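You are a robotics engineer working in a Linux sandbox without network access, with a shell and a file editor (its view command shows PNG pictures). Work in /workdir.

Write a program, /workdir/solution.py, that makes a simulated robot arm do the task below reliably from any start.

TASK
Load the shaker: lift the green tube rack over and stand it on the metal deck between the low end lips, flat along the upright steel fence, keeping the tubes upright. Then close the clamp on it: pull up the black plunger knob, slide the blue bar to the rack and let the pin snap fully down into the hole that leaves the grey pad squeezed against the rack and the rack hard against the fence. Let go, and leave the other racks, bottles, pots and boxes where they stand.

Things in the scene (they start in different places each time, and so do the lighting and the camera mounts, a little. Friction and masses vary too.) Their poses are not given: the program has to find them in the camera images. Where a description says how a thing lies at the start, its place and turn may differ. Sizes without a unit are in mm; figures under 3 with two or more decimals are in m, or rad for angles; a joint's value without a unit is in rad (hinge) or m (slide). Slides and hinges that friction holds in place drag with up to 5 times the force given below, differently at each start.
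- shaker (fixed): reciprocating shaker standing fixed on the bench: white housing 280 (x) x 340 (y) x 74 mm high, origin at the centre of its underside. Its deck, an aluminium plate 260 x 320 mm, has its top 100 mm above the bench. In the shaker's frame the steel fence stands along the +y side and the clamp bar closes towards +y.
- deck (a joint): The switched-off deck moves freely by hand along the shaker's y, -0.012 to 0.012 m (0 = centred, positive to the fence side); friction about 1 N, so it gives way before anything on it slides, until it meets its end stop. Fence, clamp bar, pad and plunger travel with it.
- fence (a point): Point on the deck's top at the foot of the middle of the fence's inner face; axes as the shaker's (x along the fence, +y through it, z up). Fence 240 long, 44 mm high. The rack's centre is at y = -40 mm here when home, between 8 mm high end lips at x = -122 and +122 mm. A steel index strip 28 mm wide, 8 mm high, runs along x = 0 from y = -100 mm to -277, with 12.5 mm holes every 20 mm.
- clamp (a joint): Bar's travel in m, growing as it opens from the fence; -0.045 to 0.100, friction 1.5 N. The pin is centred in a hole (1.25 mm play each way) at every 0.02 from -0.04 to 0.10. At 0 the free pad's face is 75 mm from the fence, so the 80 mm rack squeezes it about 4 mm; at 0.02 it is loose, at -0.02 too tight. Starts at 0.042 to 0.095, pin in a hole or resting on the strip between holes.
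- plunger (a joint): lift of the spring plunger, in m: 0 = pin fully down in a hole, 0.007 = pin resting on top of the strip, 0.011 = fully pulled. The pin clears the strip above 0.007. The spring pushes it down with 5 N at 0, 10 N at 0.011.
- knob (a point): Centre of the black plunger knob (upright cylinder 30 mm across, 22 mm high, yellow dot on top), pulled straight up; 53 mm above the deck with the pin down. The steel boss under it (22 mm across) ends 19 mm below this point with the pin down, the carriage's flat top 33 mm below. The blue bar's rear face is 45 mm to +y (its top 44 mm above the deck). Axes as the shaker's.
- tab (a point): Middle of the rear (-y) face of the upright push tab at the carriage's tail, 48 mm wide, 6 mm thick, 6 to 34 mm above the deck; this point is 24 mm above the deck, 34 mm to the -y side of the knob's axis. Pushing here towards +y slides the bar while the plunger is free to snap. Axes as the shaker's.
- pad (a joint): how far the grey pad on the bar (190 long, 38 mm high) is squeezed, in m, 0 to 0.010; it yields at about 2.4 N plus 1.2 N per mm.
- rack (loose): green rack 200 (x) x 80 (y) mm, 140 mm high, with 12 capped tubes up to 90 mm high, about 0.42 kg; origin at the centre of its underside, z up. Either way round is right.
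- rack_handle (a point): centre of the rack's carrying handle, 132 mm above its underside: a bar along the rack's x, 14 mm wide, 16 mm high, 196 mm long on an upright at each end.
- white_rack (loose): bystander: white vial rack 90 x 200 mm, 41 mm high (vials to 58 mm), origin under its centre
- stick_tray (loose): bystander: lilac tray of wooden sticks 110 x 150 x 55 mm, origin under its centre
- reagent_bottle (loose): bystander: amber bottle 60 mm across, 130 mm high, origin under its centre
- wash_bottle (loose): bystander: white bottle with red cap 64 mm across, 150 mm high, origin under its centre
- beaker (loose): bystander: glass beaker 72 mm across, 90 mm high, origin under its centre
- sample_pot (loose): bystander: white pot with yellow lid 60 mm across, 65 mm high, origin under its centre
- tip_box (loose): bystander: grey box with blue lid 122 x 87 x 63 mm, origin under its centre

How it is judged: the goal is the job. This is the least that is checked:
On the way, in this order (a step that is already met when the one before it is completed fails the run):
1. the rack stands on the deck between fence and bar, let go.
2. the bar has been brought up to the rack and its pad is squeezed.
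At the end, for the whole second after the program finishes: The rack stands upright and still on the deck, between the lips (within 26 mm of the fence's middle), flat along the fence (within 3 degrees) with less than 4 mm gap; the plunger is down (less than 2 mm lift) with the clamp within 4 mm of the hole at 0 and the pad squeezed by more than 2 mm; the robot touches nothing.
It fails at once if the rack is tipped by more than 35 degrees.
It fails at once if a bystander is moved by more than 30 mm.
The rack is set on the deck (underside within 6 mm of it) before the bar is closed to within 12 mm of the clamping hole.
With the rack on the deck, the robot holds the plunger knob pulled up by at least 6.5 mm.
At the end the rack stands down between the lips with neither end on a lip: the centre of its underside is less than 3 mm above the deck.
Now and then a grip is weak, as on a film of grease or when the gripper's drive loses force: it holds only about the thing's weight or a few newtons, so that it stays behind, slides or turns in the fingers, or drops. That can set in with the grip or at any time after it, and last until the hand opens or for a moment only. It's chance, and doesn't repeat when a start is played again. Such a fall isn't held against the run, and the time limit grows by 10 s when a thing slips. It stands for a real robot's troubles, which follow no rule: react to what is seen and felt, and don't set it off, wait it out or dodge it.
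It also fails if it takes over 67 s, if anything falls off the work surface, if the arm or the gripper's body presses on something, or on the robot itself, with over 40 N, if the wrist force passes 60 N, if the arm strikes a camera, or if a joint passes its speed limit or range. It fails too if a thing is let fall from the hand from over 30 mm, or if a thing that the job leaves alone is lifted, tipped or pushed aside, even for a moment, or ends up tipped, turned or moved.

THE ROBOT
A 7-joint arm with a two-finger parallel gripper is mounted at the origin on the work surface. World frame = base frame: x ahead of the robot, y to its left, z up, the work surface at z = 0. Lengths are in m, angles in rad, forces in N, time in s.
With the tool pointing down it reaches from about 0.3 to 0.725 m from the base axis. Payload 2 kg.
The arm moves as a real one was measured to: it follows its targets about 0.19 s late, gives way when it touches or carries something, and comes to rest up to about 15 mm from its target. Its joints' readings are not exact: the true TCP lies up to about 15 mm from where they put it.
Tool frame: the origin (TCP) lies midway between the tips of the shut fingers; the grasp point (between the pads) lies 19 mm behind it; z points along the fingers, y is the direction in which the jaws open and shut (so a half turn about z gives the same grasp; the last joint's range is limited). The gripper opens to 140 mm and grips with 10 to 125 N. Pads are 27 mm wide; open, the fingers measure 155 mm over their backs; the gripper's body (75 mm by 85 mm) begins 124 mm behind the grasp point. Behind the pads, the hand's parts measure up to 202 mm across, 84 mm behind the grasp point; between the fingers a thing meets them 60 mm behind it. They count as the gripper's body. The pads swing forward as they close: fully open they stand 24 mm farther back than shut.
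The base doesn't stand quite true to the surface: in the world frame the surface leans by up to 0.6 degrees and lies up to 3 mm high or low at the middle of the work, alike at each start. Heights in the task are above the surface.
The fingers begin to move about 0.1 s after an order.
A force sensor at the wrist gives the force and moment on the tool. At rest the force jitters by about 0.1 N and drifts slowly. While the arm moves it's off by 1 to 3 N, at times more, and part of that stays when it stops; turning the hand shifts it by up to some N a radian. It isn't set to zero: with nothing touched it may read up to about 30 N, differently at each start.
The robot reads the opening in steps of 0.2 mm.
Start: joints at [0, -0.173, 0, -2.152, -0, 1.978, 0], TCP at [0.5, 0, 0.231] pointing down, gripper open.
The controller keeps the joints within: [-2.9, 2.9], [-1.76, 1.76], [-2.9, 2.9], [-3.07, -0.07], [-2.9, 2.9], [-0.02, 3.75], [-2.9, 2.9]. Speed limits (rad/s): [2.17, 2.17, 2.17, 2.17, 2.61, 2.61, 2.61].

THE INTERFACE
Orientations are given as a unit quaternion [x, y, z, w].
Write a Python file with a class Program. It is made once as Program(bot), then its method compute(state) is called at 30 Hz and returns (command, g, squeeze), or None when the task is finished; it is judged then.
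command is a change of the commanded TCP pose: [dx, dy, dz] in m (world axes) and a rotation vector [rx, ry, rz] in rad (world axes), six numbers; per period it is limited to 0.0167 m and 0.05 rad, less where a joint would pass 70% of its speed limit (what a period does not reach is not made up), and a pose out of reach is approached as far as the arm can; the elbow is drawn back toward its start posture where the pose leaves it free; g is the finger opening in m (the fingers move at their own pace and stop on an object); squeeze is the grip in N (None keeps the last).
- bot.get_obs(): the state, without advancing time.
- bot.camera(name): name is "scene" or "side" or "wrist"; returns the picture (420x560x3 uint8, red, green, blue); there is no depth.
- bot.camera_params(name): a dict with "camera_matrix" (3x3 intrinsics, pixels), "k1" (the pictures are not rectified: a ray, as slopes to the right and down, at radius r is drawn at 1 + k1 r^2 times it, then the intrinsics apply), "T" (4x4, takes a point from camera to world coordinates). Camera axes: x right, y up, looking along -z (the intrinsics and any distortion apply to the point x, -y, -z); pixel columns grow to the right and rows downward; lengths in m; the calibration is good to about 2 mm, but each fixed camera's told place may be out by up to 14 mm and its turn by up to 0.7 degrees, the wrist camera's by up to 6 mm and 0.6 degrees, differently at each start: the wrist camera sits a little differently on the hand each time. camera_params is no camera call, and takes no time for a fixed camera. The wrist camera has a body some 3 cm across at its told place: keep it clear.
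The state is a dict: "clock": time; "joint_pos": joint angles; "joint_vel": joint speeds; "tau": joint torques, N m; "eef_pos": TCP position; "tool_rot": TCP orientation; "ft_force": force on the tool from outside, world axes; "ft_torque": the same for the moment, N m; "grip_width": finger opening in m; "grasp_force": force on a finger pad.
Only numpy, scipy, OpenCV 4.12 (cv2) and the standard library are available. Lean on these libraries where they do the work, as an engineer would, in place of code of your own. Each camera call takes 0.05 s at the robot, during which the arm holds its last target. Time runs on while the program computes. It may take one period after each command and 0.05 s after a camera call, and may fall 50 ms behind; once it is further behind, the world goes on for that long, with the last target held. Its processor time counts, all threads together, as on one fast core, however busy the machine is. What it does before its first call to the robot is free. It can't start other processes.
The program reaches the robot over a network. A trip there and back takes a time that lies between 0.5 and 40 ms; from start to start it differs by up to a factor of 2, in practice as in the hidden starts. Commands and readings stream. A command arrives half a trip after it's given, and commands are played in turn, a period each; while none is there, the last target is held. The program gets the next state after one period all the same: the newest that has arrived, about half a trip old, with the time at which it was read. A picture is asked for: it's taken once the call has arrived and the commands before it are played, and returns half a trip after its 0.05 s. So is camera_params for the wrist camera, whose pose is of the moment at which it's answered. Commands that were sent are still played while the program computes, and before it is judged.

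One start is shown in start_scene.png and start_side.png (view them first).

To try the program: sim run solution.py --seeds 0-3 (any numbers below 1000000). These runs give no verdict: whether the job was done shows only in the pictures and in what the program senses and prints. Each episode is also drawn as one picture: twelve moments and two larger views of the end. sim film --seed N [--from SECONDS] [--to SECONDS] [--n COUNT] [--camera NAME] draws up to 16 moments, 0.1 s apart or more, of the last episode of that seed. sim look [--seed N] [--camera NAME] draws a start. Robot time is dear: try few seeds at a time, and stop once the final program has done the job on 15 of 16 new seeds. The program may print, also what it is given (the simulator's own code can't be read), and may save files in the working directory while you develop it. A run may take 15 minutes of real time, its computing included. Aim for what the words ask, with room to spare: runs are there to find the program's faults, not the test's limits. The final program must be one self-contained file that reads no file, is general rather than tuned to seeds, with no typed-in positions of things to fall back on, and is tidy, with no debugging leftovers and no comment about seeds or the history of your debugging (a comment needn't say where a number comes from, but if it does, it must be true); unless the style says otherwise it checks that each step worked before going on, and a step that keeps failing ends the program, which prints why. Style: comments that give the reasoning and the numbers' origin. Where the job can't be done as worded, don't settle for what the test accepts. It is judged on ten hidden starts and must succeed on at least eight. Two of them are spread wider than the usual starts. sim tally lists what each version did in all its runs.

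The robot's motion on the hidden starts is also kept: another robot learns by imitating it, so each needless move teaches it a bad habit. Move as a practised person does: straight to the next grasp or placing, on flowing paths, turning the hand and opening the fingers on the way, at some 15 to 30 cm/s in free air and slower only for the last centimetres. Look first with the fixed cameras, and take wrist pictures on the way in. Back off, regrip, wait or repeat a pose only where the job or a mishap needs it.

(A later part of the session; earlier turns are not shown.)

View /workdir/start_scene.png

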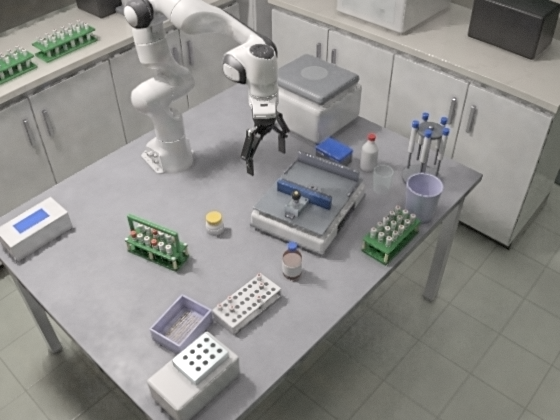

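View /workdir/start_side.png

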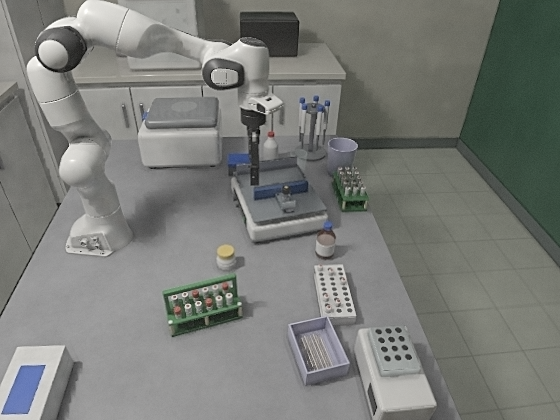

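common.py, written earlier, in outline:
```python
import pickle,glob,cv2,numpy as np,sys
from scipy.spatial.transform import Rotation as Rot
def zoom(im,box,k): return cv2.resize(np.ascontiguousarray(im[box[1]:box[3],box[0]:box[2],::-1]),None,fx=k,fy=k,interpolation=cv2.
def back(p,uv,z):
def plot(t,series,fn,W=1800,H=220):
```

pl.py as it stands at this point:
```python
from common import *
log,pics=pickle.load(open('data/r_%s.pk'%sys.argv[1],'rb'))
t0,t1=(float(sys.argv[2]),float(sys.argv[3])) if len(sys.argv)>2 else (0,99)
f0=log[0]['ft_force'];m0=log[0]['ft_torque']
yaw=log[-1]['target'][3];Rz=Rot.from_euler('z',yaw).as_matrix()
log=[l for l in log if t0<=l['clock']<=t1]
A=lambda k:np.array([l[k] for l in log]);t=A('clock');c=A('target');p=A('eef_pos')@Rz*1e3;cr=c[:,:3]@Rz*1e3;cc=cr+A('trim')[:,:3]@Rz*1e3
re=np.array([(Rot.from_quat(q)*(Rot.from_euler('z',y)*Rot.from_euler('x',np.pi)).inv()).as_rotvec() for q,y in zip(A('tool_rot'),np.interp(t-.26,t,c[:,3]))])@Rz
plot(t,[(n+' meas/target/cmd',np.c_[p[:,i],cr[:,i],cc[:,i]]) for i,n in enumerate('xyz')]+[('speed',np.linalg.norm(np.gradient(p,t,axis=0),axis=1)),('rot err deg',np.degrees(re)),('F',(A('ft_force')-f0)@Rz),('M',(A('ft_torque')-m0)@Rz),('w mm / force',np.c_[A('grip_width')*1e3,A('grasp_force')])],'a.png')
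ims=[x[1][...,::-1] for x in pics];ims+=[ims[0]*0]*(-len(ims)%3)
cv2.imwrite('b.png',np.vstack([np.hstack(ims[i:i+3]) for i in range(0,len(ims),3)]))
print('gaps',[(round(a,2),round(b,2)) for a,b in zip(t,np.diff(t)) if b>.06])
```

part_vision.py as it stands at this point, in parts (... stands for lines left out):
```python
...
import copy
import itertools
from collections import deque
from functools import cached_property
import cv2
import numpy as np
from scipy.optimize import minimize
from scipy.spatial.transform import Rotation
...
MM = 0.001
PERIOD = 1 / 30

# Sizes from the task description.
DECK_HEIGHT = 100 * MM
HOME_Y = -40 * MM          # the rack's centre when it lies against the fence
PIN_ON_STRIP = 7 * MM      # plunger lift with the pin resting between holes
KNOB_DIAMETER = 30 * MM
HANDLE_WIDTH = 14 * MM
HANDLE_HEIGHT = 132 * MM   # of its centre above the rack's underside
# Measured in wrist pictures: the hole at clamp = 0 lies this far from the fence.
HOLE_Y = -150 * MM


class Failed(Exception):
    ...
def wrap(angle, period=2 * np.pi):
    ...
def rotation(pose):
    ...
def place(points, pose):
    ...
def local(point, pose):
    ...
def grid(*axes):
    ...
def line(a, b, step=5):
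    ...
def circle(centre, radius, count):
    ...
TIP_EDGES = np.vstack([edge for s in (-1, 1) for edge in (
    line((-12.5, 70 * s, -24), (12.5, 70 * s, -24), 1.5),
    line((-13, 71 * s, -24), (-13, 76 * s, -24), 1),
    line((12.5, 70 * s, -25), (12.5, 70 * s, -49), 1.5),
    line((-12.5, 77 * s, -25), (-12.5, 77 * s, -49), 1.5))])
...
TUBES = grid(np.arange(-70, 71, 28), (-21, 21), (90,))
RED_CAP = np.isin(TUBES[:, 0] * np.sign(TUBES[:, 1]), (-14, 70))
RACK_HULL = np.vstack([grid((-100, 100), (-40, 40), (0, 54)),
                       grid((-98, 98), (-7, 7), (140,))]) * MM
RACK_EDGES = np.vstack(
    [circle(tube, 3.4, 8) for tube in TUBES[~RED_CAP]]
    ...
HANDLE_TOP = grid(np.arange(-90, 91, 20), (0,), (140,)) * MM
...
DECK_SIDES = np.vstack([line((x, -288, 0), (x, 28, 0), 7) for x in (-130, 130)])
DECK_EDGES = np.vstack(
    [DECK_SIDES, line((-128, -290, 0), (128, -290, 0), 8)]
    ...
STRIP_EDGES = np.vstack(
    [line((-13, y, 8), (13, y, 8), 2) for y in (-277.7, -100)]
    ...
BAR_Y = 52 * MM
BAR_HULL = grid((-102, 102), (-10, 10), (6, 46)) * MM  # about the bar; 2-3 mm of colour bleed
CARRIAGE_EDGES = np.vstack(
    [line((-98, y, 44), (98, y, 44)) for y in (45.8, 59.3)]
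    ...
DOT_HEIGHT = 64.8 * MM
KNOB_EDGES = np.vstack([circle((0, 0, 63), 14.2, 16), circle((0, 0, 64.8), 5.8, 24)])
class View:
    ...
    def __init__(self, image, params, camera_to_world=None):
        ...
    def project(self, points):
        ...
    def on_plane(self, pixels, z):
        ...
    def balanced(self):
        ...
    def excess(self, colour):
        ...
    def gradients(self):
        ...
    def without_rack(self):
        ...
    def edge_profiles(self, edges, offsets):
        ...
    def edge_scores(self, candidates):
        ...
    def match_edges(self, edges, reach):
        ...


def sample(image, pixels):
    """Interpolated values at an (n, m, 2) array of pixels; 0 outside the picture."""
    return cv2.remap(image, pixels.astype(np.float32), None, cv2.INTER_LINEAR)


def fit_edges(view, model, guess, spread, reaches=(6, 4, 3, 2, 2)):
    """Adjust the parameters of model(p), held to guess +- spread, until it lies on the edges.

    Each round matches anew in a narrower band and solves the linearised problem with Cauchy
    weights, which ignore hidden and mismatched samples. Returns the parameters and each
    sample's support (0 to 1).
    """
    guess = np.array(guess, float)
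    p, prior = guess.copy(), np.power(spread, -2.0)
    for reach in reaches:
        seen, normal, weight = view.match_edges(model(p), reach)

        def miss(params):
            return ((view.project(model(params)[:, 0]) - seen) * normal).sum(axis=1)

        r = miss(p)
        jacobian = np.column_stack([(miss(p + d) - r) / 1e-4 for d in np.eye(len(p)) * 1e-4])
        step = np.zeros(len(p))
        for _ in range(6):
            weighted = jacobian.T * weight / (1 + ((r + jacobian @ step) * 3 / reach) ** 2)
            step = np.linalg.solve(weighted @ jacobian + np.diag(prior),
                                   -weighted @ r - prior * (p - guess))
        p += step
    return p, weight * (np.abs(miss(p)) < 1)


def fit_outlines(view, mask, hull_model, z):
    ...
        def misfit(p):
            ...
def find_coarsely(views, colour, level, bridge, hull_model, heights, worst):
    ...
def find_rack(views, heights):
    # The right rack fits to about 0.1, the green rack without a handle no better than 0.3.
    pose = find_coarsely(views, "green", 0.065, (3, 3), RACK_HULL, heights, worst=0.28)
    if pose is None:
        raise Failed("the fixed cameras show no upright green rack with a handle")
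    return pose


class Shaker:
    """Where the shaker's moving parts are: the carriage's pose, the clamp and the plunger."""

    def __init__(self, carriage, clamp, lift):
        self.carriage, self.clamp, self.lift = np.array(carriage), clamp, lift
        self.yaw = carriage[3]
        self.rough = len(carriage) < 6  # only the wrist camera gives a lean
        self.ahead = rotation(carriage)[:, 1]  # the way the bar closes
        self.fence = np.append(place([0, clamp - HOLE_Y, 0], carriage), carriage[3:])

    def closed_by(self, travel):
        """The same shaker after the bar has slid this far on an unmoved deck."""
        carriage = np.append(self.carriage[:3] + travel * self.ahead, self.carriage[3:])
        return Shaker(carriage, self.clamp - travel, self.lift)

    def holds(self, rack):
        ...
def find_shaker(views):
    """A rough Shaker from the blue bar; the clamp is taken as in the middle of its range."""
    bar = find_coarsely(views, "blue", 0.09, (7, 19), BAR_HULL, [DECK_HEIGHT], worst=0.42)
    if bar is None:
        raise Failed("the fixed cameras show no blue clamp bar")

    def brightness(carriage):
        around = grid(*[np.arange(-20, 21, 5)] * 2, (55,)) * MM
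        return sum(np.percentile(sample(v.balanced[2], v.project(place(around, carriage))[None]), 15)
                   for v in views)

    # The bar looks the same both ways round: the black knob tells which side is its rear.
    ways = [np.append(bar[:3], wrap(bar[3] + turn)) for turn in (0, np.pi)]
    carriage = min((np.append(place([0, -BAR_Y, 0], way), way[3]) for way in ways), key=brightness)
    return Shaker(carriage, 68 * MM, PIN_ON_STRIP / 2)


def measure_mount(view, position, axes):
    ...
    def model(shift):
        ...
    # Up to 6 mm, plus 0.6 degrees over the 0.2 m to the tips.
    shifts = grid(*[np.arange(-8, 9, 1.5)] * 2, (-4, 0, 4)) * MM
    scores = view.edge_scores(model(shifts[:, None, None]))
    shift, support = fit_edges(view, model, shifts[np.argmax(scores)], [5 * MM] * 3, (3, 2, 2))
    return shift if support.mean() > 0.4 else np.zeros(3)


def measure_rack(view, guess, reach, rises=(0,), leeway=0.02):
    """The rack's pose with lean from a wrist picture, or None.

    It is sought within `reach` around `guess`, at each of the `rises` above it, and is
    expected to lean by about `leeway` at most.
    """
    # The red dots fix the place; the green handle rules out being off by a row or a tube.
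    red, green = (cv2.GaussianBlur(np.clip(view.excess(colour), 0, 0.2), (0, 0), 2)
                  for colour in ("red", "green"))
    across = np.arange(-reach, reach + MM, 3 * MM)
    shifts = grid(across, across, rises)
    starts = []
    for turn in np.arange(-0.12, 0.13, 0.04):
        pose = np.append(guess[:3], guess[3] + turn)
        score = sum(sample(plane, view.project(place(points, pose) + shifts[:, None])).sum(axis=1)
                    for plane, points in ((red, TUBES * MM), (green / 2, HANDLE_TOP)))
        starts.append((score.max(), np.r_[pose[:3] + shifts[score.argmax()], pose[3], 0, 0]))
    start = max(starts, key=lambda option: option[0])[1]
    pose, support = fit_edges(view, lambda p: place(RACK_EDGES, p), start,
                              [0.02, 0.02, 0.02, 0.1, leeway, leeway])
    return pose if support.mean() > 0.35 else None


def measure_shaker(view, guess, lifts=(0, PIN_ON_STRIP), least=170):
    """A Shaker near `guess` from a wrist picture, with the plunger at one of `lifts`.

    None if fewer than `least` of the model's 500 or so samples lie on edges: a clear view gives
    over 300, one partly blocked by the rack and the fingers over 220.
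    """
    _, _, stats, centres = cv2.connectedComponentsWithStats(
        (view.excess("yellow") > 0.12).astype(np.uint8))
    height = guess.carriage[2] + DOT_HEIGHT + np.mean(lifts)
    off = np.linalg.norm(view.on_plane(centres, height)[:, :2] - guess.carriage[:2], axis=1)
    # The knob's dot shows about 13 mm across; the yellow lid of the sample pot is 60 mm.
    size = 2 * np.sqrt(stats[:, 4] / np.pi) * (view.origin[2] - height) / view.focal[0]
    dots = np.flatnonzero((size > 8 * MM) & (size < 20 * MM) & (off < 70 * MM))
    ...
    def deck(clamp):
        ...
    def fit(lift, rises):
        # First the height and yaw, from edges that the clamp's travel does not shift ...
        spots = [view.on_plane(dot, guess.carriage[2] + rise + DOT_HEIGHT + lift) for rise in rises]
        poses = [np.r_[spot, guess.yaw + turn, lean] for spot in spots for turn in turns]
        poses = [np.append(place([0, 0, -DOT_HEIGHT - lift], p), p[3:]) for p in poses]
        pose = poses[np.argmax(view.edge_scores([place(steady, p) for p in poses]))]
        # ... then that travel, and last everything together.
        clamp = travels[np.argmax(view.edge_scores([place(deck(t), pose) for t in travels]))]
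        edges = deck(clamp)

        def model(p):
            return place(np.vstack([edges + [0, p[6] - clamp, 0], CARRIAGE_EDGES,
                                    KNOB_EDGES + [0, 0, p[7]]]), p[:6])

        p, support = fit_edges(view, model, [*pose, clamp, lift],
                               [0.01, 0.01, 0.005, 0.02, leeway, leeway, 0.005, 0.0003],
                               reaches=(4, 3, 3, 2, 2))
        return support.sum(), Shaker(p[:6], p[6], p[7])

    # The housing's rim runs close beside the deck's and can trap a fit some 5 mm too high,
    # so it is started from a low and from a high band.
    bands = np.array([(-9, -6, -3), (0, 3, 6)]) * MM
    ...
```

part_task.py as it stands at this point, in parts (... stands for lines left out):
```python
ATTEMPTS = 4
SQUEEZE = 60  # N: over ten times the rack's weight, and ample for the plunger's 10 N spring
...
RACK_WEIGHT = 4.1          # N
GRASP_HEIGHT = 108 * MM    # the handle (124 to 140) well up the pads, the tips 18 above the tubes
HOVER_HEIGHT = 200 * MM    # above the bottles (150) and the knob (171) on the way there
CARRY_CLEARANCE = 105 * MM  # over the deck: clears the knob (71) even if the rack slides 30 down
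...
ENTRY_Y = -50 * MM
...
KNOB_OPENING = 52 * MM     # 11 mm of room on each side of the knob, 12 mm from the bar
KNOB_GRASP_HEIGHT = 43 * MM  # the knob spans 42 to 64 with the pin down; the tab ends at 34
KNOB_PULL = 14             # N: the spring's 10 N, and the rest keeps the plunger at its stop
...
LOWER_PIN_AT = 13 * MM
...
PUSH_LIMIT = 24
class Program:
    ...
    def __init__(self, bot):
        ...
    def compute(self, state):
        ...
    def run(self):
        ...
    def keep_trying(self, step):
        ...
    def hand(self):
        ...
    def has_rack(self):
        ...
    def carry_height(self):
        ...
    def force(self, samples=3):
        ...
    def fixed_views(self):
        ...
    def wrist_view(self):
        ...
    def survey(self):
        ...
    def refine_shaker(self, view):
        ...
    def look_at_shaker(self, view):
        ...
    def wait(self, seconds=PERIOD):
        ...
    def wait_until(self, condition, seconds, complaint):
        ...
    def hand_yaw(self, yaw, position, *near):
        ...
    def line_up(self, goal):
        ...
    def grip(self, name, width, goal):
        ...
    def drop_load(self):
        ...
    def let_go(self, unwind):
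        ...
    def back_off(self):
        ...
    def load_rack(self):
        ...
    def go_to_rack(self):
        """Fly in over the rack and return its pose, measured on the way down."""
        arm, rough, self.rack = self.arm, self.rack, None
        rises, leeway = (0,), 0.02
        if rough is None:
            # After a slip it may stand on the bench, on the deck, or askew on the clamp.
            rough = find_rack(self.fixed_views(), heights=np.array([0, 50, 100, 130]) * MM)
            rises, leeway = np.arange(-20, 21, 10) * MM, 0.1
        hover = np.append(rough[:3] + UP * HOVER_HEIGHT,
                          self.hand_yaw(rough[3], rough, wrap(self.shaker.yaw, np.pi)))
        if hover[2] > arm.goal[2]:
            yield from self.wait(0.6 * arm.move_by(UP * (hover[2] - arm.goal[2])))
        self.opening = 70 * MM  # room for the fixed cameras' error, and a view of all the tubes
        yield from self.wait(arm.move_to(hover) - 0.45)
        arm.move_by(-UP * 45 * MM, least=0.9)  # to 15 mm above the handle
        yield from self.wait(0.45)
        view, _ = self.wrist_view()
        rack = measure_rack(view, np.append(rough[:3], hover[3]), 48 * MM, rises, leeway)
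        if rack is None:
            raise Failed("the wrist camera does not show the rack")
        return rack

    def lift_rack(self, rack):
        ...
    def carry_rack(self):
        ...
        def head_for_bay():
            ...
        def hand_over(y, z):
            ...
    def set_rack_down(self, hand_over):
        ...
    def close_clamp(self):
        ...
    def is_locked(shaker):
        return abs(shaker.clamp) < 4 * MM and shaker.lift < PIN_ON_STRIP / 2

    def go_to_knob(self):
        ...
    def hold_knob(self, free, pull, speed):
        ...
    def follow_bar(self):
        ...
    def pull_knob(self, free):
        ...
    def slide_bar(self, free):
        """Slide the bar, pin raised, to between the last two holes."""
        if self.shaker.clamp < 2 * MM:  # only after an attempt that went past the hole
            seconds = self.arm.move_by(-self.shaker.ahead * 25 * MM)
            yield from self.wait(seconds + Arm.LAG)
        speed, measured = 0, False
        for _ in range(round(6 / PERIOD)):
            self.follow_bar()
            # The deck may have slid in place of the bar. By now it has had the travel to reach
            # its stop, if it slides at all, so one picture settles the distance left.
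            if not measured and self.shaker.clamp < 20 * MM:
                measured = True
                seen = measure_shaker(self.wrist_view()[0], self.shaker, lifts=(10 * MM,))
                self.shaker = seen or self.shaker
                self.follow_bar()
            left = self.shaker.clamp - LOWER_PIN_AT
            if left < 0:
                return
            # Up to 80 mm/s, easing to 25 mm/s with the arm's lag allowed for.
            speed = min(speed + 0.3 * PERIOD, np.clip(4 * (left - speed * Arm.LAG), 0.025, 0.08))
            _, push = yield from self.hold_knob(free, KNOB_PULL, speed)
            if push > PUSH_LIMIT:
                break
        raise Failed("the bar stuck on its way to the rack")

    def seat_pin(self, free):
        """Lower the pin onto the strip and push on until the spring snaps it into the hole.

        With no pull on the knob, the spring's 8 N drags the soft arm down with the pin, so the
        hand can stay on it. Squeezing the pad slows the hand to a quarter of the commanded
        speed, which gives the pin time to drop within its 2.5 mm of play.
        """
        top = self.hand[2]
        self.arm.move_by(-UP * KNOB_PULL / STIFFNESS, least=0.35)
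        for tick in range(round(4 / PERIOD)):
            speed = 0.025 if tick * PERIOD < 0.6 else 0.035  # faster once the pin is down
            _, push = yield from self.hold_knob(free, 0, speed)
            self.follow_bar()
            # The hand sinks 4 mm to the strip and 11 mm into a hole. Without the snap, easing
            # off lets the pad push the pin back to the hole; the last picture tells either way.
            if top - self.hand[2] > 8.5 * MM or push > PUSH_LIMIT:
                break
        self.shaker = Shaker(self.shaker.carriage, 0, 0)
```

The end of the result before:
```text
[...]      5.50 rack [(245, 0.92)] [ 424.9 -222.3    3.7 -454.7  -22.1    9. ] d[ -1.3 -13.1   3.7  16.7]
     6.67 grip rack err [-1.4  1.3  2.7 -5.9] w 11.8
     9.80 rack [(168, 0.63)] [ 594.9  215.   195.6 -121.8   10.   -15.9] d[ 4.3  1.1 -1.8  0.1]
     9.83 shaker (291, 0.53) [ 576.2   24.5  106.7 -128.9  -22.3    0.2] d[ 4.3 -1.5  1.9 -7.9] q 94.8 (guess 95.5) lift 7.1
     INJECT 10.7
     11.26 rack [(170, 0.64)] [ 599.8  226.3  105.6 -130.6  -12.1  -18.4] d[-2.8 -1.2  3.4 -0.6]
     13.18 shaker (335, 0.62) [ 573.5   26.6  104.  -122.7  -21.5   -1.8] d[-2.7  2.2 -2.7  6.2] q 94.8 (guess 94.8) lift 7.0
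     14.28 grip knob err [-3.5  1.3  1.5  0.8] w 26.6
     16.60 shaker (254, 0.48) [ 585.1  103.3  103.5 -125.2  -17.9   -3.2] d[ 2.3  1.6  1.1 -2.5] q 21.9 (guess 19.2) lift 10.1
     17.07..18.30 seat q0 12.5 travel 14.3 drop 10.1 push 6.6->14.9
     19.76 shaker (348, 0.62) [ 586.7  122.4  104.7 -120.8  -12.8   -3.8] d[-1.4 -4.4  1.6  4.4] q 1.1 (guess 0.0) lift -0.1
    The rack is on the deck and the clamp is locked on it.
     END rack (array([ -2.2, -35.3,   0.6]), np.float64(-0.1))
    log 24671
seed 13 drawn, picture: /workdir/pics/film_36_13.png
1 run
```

```bash
cd /workdir; python3 pl.py 23671; mv b.png c.png; python3 pl.py 21633 7 12
```

View /workdir/pics/film_35_4.png

View /workdir/a.png

View /workdir/b.png

```text
gaps [(np.float64(0.0), np.float64(0.44)), (np.float64(2.41), np.float64(0.12)), (np.float64(6.87), np.float64(0.23)), (np.float64(8.12), np.float64(0.18)), (np.float64(8.93), np.float64(0.27)), (np.float64(9.63), np.float64(0.19)), (np.float64(10.46), np.float64(0.27)), (np.float64(11.16), np.float64(0.17))]
gaps [(np.float64(8.05), np.float64(0.12)), (np.float64(9.5), np.float64(0.12)), (np.float64(11.42), np.float64(0.18))]
```

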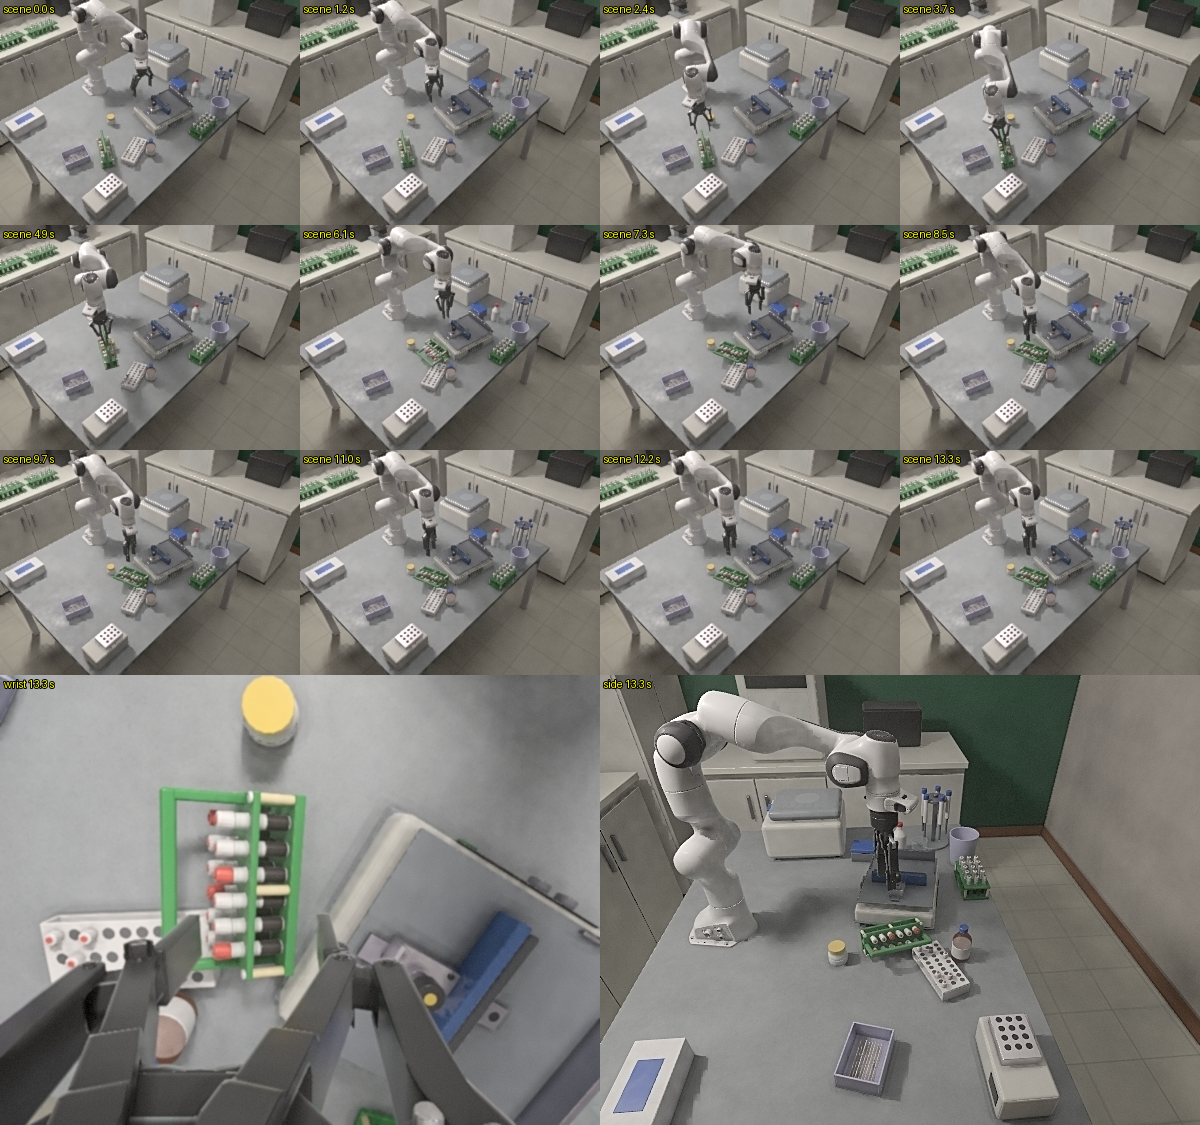

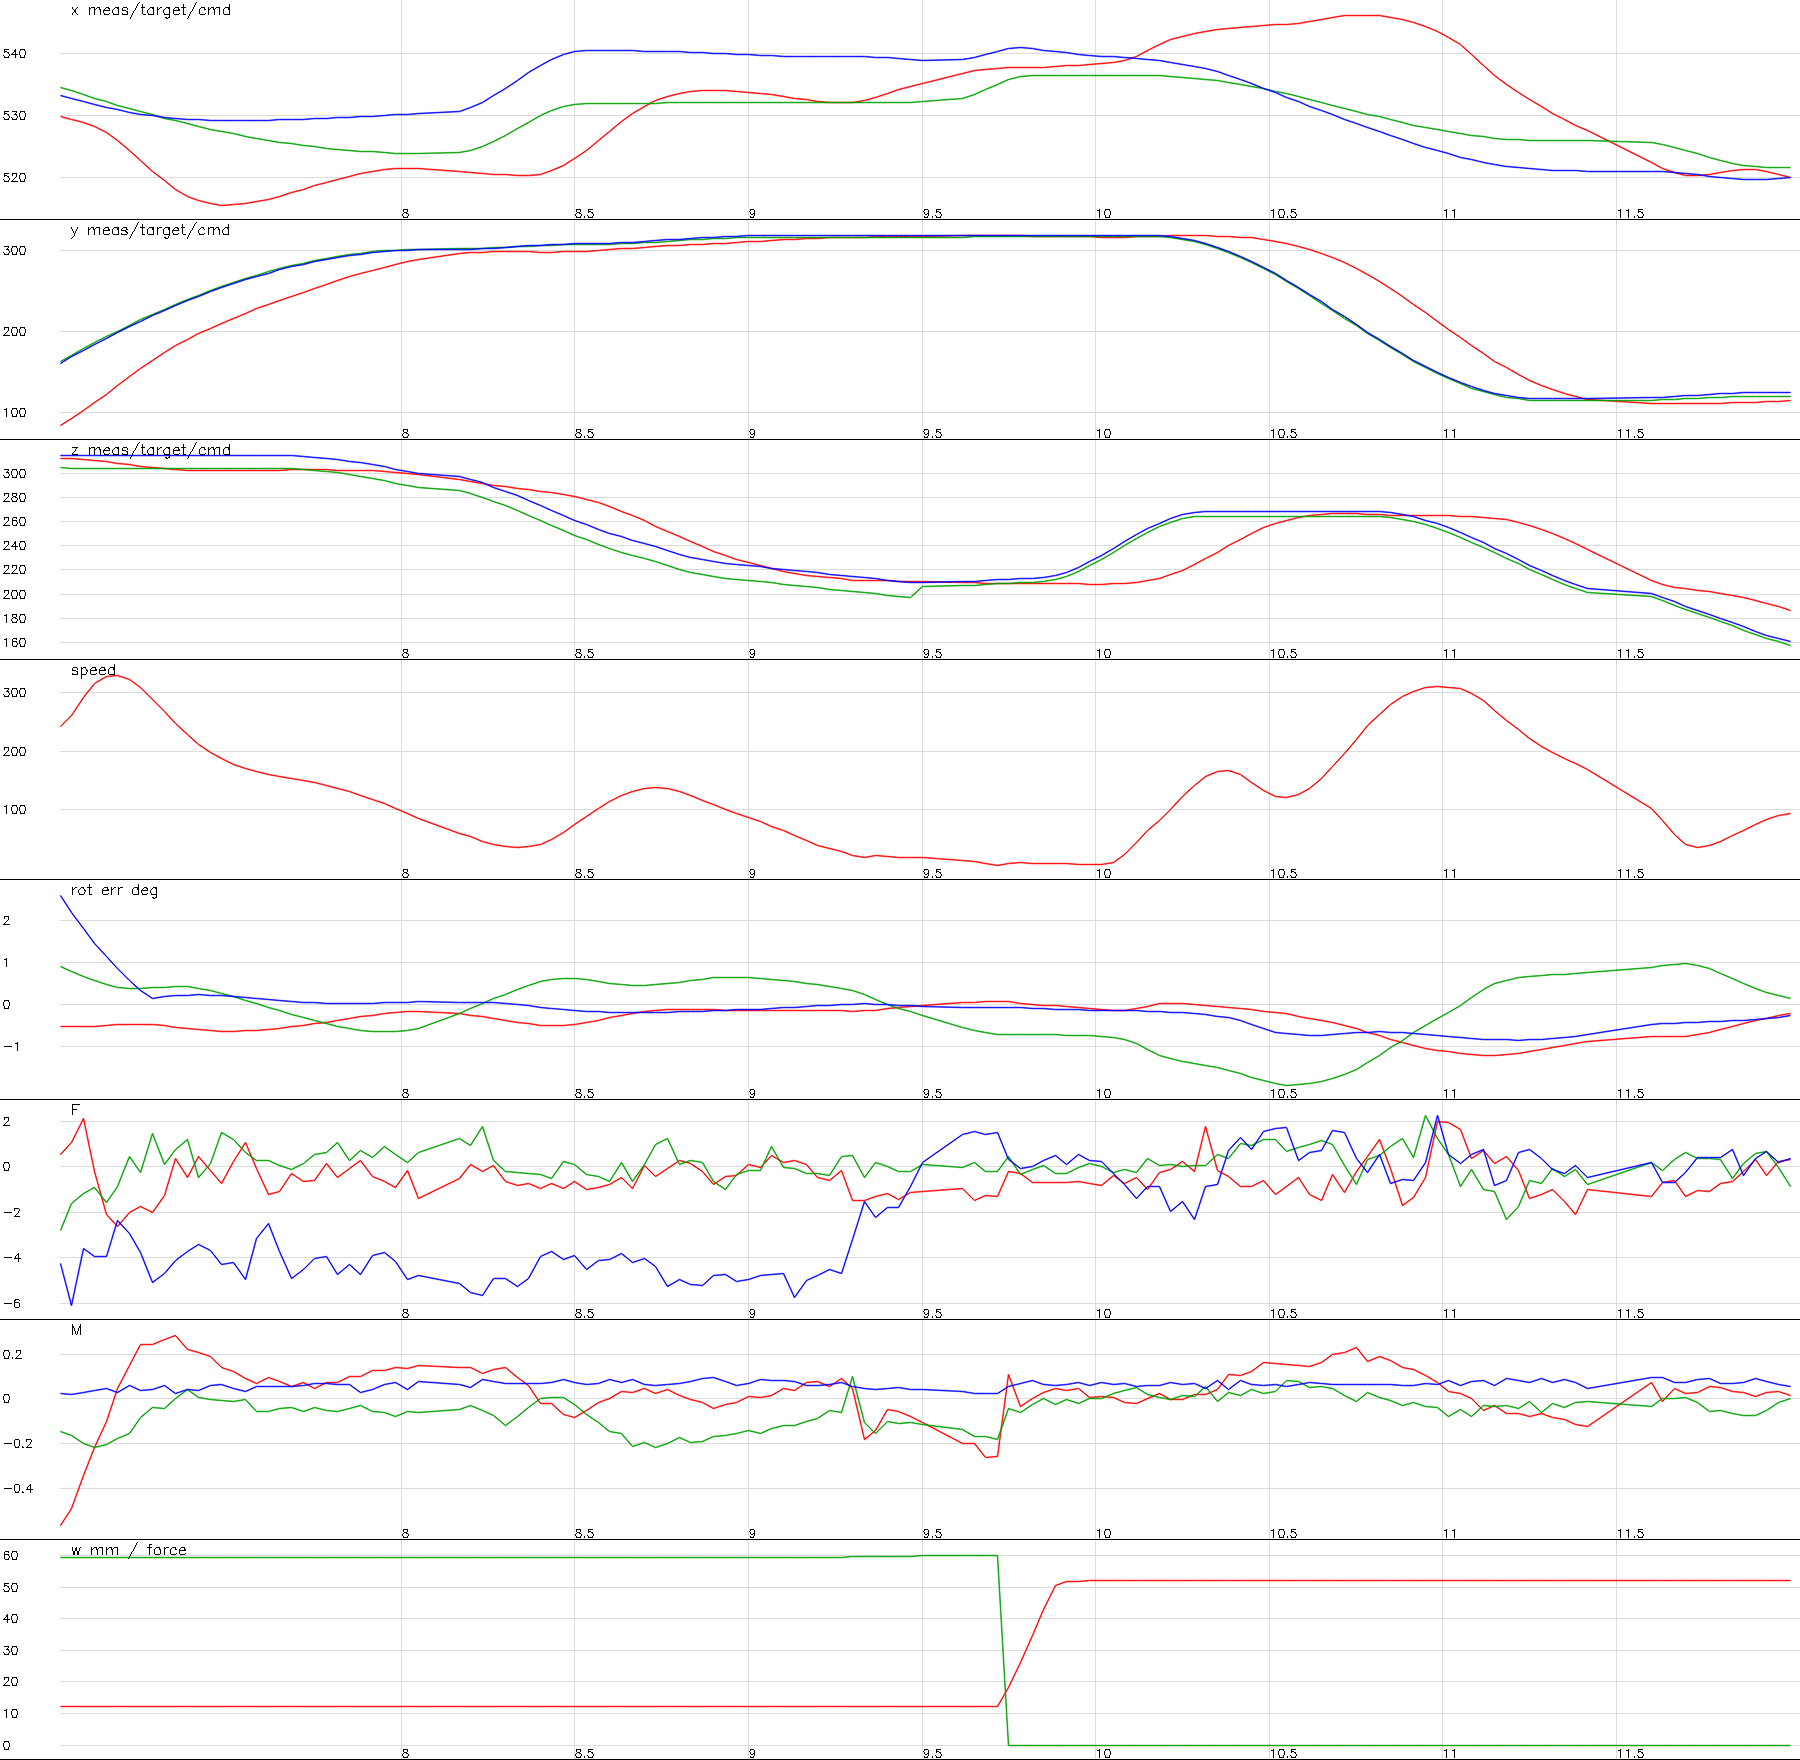

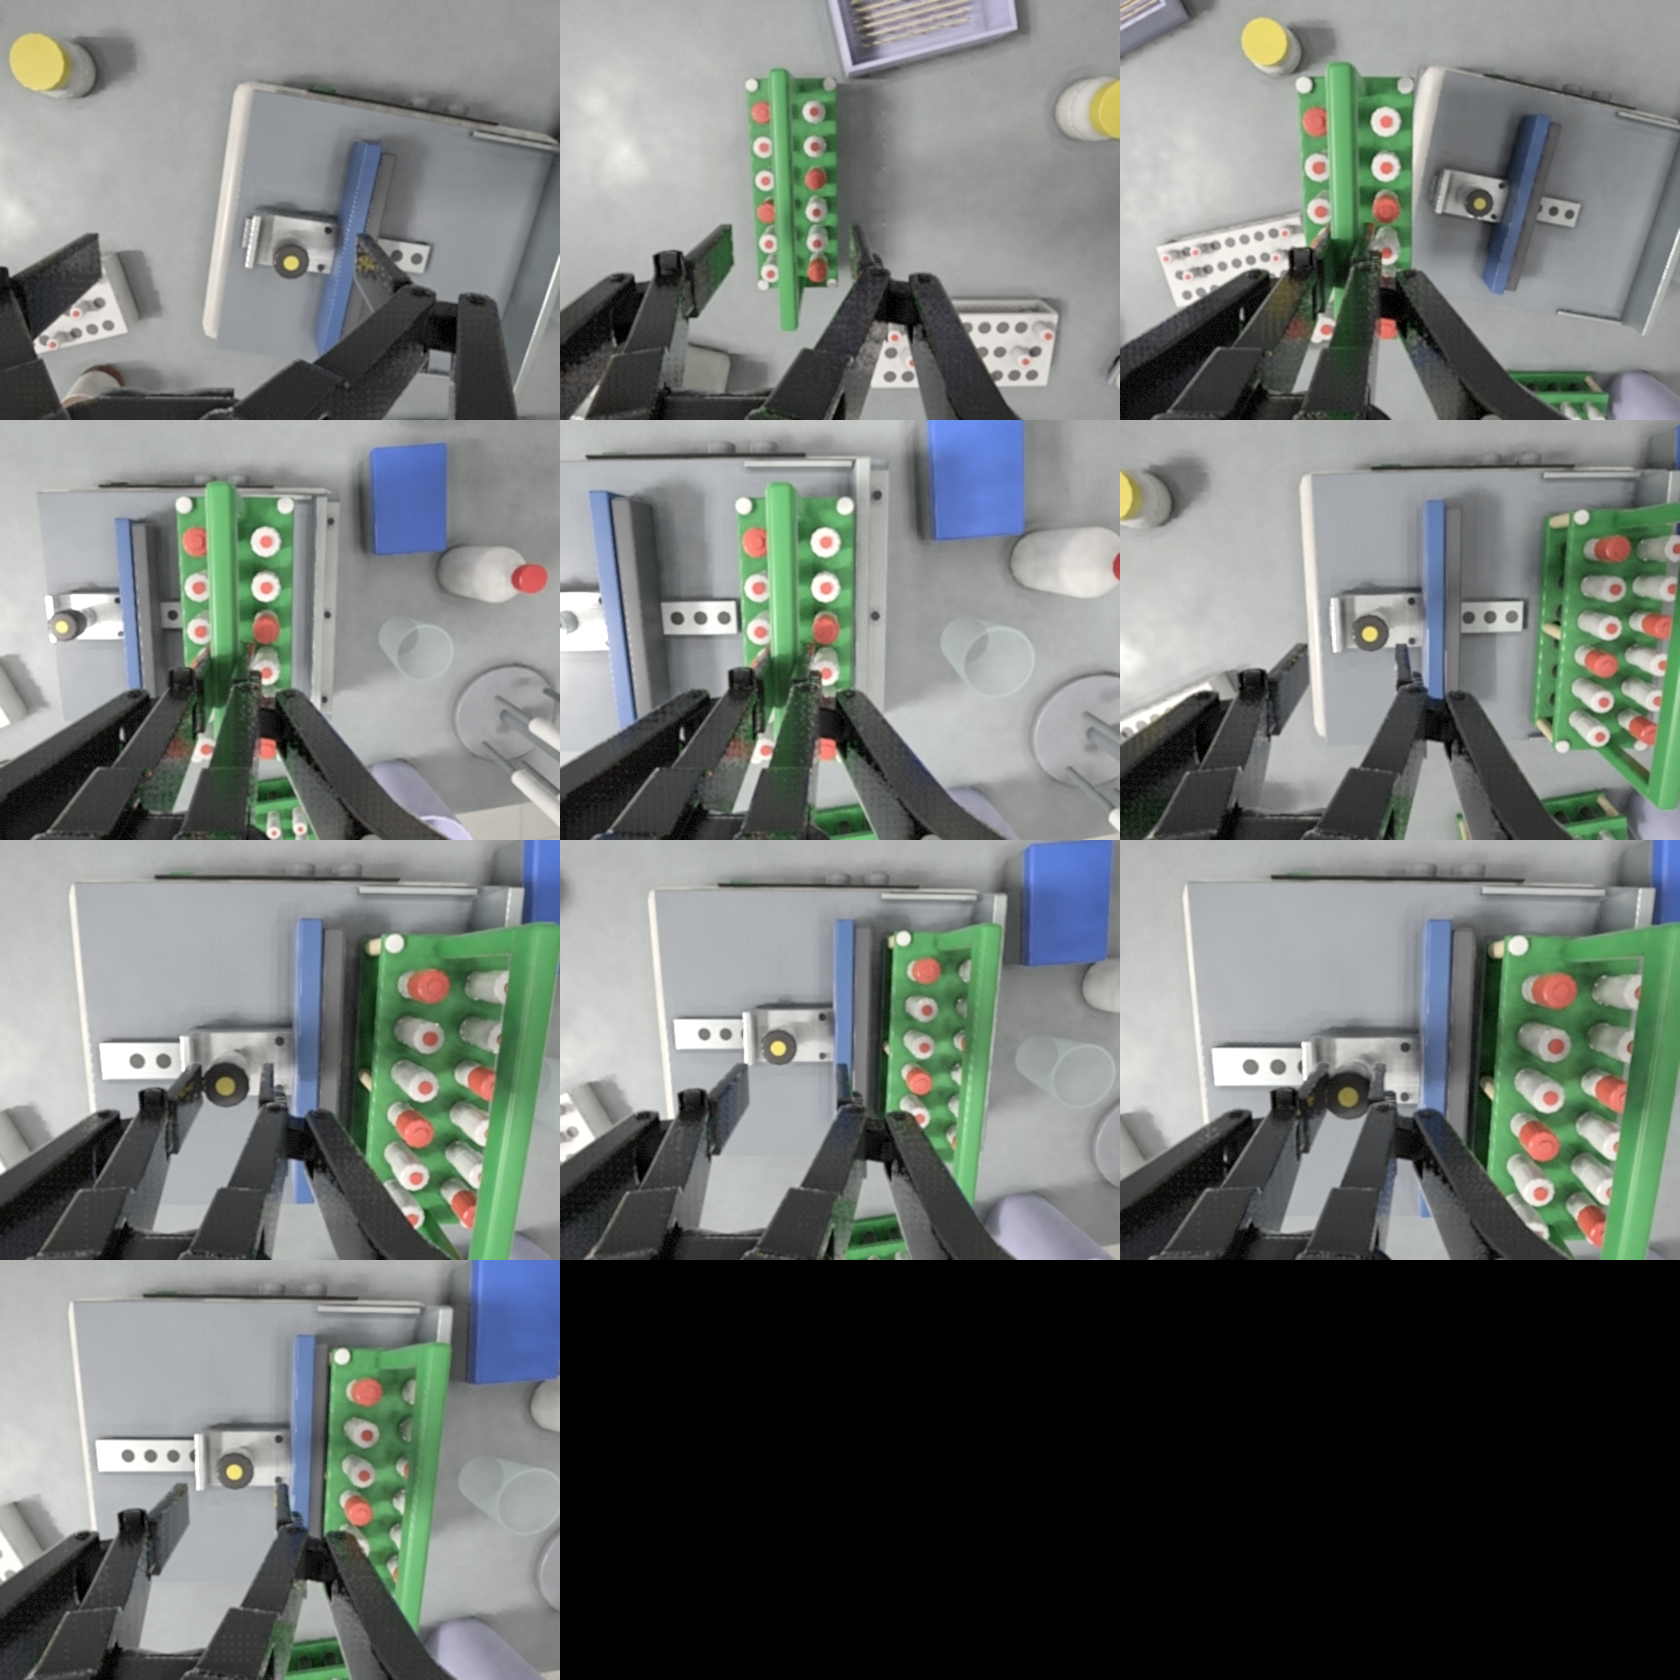

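```bash
cd /workdir; cat > t9.py <<'E'
from common import *
import part_vision as pv,time
from part_vision import *
np.set_printoptions(precision=0,linewidth=220)
rec=[];_f=pv.fit_edges
def spy(view,model,*a,**k):
    p,s=_f(view,model,*a,**k);rec.append(s.mean());return p,s
pv.fit_edges=spy
t=time.time()
for f in '8584 8586 8588 8594 12464 12465 12470 12468 13600 13603 13695 13742 21632 21633 24671'.split():
    log,pics=pickle.load(open('data/r_%s.pk'%f,'rb'));print(f,end=' ')
    T=np.array([l['clock'] for l in log])
    for p in pics:
        if abs(log[min(np.searchsorted(T,p[0]),len(T)-1)]['grip_width']-.012)<.002:
          for dz in (0,.02):
            h=np.r_[p[4][:3,3],np.arctan2(p[4][1,0],p[4][0,0])];rec.clear()
            r=measure_rack(View(*p[1:4]),h-[.002,.001,.108-dz,0],.015,np.arange(-32,5,4)*MM,.1)
            print('| %.2f'%max(rec),np.r_[(r[:3]-h[:3])@p[4][:3,:3],r[4:]]*1e3,end=' ')
    print()
print(time.time()-t)
E
python3 t9.py; python3 - <<'E'
def rep(a,b):
    global s
    assert a in s,a
    s=s.replace(a,b)
s=open('part_vision.py').read()
a=s.index('    across = np.arange(-reach');b=s.index('def measure_shaker')
s=s[:a]+'''    across = np.arange(-reach, reach + MM, 3 * MM)
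    shifts = grid(across, across, (0,))

    def best_start(rise, turn):
        pose = guess + [0, 0, rise, turn]
        score = sum(sample(plane, view.project(place(points, pose) + shifts[:, None])).sum(axis=1)
                    for plane, points in ((red, TUBES * MM), (green / 2, HANDLE_TOP)))
        return score.max(), np.r_[pose[:3] + shifts[score.argmax()], pose[3], 0, 0]

    # Colour tells the height only roughly, so the best three starts are all fitted.
    starts = [best_start(rise, turn) for rise in rises for turn in np.arange(-0.12, 0.13, 0.04)]
    fits = [fit_edges(view, lambda p: place(RACK_EDGES, p), start,
                      [0.02, 0.02, 0.02, 0.1, leeway, leeway])
            for _, start in sorted(starts, key=lambda option: -option[0])[:3]]
    pose, support = max(fits, key=lambda fit: fit[1].mean())
    # A free rack has 0.7 or more of its samples on edges, one in the fingers over 0.5.
    return pose if support.mean() > 0.42 else None


'''+s[b:]
rep('reaches=(6, 4, 3, 2, 2)','reaches=(4, 3, 3, 2, 2)')
rep(''',
                               reaches=(4, 3, 3, 2, 2))''',')')
rep('''def measure_shaker(view, guess, lifts=(0, PIN_ON_STRIP), least=170):
    """A Shaker near `guess` from a wrist picture, with the plunger at one of `lifts`.
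''','''def measure_shaker(view, guess, least=170):
    """A Shaker near `guess` from a wrist picture.
''')
rep('''    _, _, stats, centres = cv2''','''    lifts = (0, PIN_ON_STRIP) if guess.lift is None else (guess.lift,)
    _, _, stats, centres = cv2''')
rep('68 * MM, PIN_ON_STRIP / 2)','68 * MM)')
rep('def __init__(self, carriage, clamp, lift):','def __init__(self, carriage, clamp, lift=None):')
rep('self.clamp - travel, self.lift)','self.clamp - travel)')
rep('''the carriage's pose, the clamp and the plunger."""''','''the carriage's pose, the clamp and the plunger.

    The plunger's lift is None where it is not known.
    """''')
rep('''        p, support = fit_edges(view, model, [*pose, clamp, lift],
                               [0.01, 0.01, 0.005, 0.02, leeway, leeway, 0.005, 0.0003])
        return support.sum(), Shaker(p[:6], p[6], p[7])''','''        p, support = fit_edges(view, model, [*pose, clamp],
                               [0.01, 0.01, 0.005, 0.02, leeway, leeway, 0.005])
        return support.sum(), Shaker(p[:6], p[6], lift)''')
rep('KNOB_EDGES + [0, 0, p[7]]]','KNOB_EDGES + [0, 0, lift]]')
open('part_vision.py','w').write(s)
s=open('part_task.py').read()
rep('''                seen = measure_shaker(self.wrist_view()[0], self.shaker, lifts=(10 * MM,))
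                self.shaker = seen or self.shaker
''','''                pulled = Shaker(self.shaker.carriage, self.shaker.clamp, FULL_LIFT)
                self.shaker = measure_shaker(self.wrist_view()[0], pulled) or self.shaker
''')
rep('Shaker(self.shaker.carriage, 0, 0)','Shaker(self.shaker.carriage, clamp=0)')
rep('shaker.lift < PIN_ON_STRIP / 2','shaker.lift == 0')
rep('rises, leeway = (0,), 0.02','rises, leeway = (0, 5 * MM), 0.02')
open('part_task.py','w').write(s)
s=open('part_vision.py').read()
rep('KNOB_DIAMETER = 30','FULL_LIFT = 11 * MM\nKNOB_DIAMETER = 30')
rep('def measure_rack(view, guess, reach, rises=(0,), leeway=0.02):','def measure_rack(view, guess, reach, rises, leeway):')
open('part_vision.py','w').write(s)
E
python3 t9.py
```

```text
8584 | 0.65 [  0.   1. 108.  -7. -19.] | 0.65 [  0.   1. 108.  -7. -19.] | 0.63 [  1.   3. 109. -25. -18.] | 0.63 [  1.   3. 109. -25. -18.] 
8586 | 0.53 [  1.   0. 105.  -7.  20.] | 0.53 [  1.   0. 105.  -7.  20.] | 0.56 [  5.   2. 104.  -6. -25.] | 0.56 [  5.   2. 104.  -6. -25.] 
8588 | 0.62 [ -4.   1. 105. -16.  13.] | 0.62 [ -4.   1. 105. -16.  13.] | 0.61 [ -2.   2. 106. -20. -14.] | 0.61 [ -2.   2. 106. -20. -14.] 
8594 | 0.52 [ -2.  -0. 106.  16.   3.] | 0.52 [ -2.  -0. 106.  16.   3.] | 0.60 [ -1.   1. 105.  -1. -16.] | 0.60 [ -1.   1. 105.  -1. -16.] 
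12464 | 0.58 [  3.   3. 106. -26. -22.] | 0.58 [  3.   3. 106. -26. -22.] | 0.60 [  3.   1. 106. -21. -19.] | 0.60 [  3.   1. 106. -21. -19.] 
12465 | 0.64 [ -0.  -0. 106.   0. -34.] | 0.64 [ -0.  -0. 106.   0. -34.] | 0.64 [ -0.   0. 105. -12. -21.] | 0.64 [ -0.   0. 105. -12. -21.] 
12470 | 0.59 [  1.   0. 107.  -6. -23.] | 0.59 [  1.   0. 107.  -6. -23.] | 0.60 [  2.   1. 106. -12. -25.] | 0.60 [  2.   1. 106. -12. -25.] 
12468 | 0.60 [  4.   1. 107.   6. -21.] | 0.60 [  4.   1. 107.   6. -21.] | 0.58 [  5.   2. 107. -13. -11.] | 0.58 [  5.   2. 107. -13. -11.] 
13600 | 0.56 [  1.   0. 105.  -8.  10.] | 0.56 [  1.   0. 105.  -8.  10.] | 0.56 [  3.   0. 105.  -6. -16.] | 0.56 [  3.   0. 105.  -6. -16.] 
13603 | 0.64 [ -2.  -0. 110.  -9.  19.] | 0.64 [ -2.  -0. 110.  -9.  19.] | 0.57 [ -1.   0. 109.  -6.  -6.] | 0.57 [ -1.   0. 109.  -6.  -6.] 
13695 | 0.60 [ -3.   1. 106.  -8. -13.] | 0.60 [ -3.   1. 106.  -8. -13.] | 0.60 [ -3.   2. 106. -18. -13.] | 0.60 [ -3.   2. 106. -18. -13.] 
13742 | 0.57 [  2.  -1. 106.  13. -26.] | 0.57 [  2.  -1. 106.  13. -26.] | 0.56 [  4.   1. 107. -19. -21.] | 0.56 [  4.   1. 107. -19. -21.] 
21632 | 0.59 [  4.   1. 107. -14. -27.] | 0.59 [  4.   1. 107. -14. -27.] | 0.64 [  4.   1. 107.   4. -18.] | 0.64 [  4.   1. 107.   4. -18.] | 0.59 [  4.   1. 107. -12. -12.] | 0.59 [  4.   1. 107. -12. -12.] 
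21633 | 0.52 [ -3.   2. 106. -13.  32.] | 0.52 [ -3.   2. 106. -13.  32.] | 0.58 [ -3.   3. 105. -25.   6.] | 0.58 [ -3.   3. 105. -25.   6.] | 0.45 [ -3.  -2. 104.  31.   4.] | 0.45 [ -3.  -2. 104.  31.   4.] 
24671 | 0.63 [  4.   0. 110.  10. -16.] | 0.63 [  4.   0. 110.  10. -16.] | 0.63 [ -4.   1. 115. -12. -19.] | 0.63 [ -4.   1. 115. -12. -19.] 
6.053890705108643
8584 | 0.65 [  0.   1. 108.  -7. -19.] | 0.65 [  0.   1. 108.  -7. -19.] | 0.64 [  1.   3. 109. -25. -18.] | 0.64 [  1.   3. 109. -25. -18.] 
8586 | 0.53 [  1.   0. 105.  -7.  20.] | 0.53 [  1.   0. 105.  -7.  20.] | 0.58 [  5.   2. 105.  -8. -21.] | 0.58 [  5.   2. 105.  -8. -21.] 
8588 | 0.62 [ -4.   1. 105. -16.  13.] | 0.62 [ -4.   1. 105. -16.  13.] | 0.61 [ -2.   2. 106. -20. -13.] | 0.61 [ -2.   2. 106. -20. -13.] 
8594 | 0.57 [  0.  -0. 104.  11. -27.] | 0.57 [  0.  -0. 104.  11. -27.] | 0.60 [ -1.   1. 105.  -1. -15.] | 0.60 [ -1.   1. 105.  -1. -15.] 
12464 | 0.58 [  3.   3. 106. -26. -22.] | 0.58 [  3.   3. 106. -26. -22.] | 0.61 [  3.   1. 106. -21. -19.] | 0.61 [  3.   1. 106. -21. -19.] 
12465 | 0.65 [ -0.  -0. 106.   0. -34.] | 0.65 [ -0.  -0. 106.   0. -34.] | 0.64 [ -0.   0. 105. -12. -21.] | 0.64 [ -0.   0. 105. -12. -21.] 
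12470 | 0.59 [  1.   0. 107.  -6. -23.] | 0.59 [  1.   0. 107.  -6. -23.] | 0.61 [  2.   1. 106. -12. -24.] | 0.61 [  2.   1. 106. -12. -24.] 
12468 | 0.60 [  4.   1. 107.   6. -21.] | 0.60 [  4.   1. 107.   6. -21.] | 0.58 [  5.   2. 107. -13. -11.] | 0.58 [  5.   2. 107. -13. -11.] 
13600 | 0.56 [  1.   0. 105.  -8.  11.] | 0.56 [  1.   0. 105.  -8.  11.] | 0.56 [  3.   0. 105.  -6. -16.] | 0.56 [  3.   0. 105.  -6. -16.] 
13603 | 0.64 [ -2.  -0. 110.  -9.  19.] | 0.64 [ -2.  -0. 110.  -9.  19.] | 0.57 [ -1.   0. 109.  -6.  -5.] | 0.57 [ -1.   0. 109.  -6.  -5.] 
13695 | 0.60 [ -3.   1. 106.  -8. -13.] | 0.60 [ -3.   1. 106.  -8. -13.] | 0.60 [ -3.   2. 106. -18. -13.] | 0.60 [ -3.   2. 106. -18. -13.] 
13742 | 0.57 [  2.  -1. 106.  13. -26.] | 0.57 [  2.  -1. 106.  13. -26.] | 0.57 [  4.   1. 107. -19. -21.] | 0.57 [  4.   1. 107. -19. -21.] 
21632 | 0.59 [  4.   1. 107. -14. -27.] | 0.59 [  4.   1. 107. -14. -27.] | 0.64 [  4.   1. 107.   4. -18.] | 0.64 [  4.   1. 107.   4. -18.] | 0.60 [  4.   1. 107. -13. -12.] | 0.60 [  4.   1. 107. -13. -12.] 
21633 | 0.54 [ -3.   2. 105. -16.  32.] | 0.54 [ -3.   2. 105. -16.  32.] | 0.59 [ -3.   3. 105. -25.   6.] | 0.59 [ -3.   3. 105. -25.   6.] | 0.56 [ -2.   3. 105. -27.   4.] | 0.56 [ -2.   3. 105. -26.   5.] 
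24671 | 0.63 [  4.   0. 110.  11.  -8.] | 0.63 [  4.   0. 110.  11.  -8.] | 0.63 [ -4.   1. 115. -12. -19.] | 0.63 [ -4.   1. 115. -12. -19.] 
11.803914308547974
```

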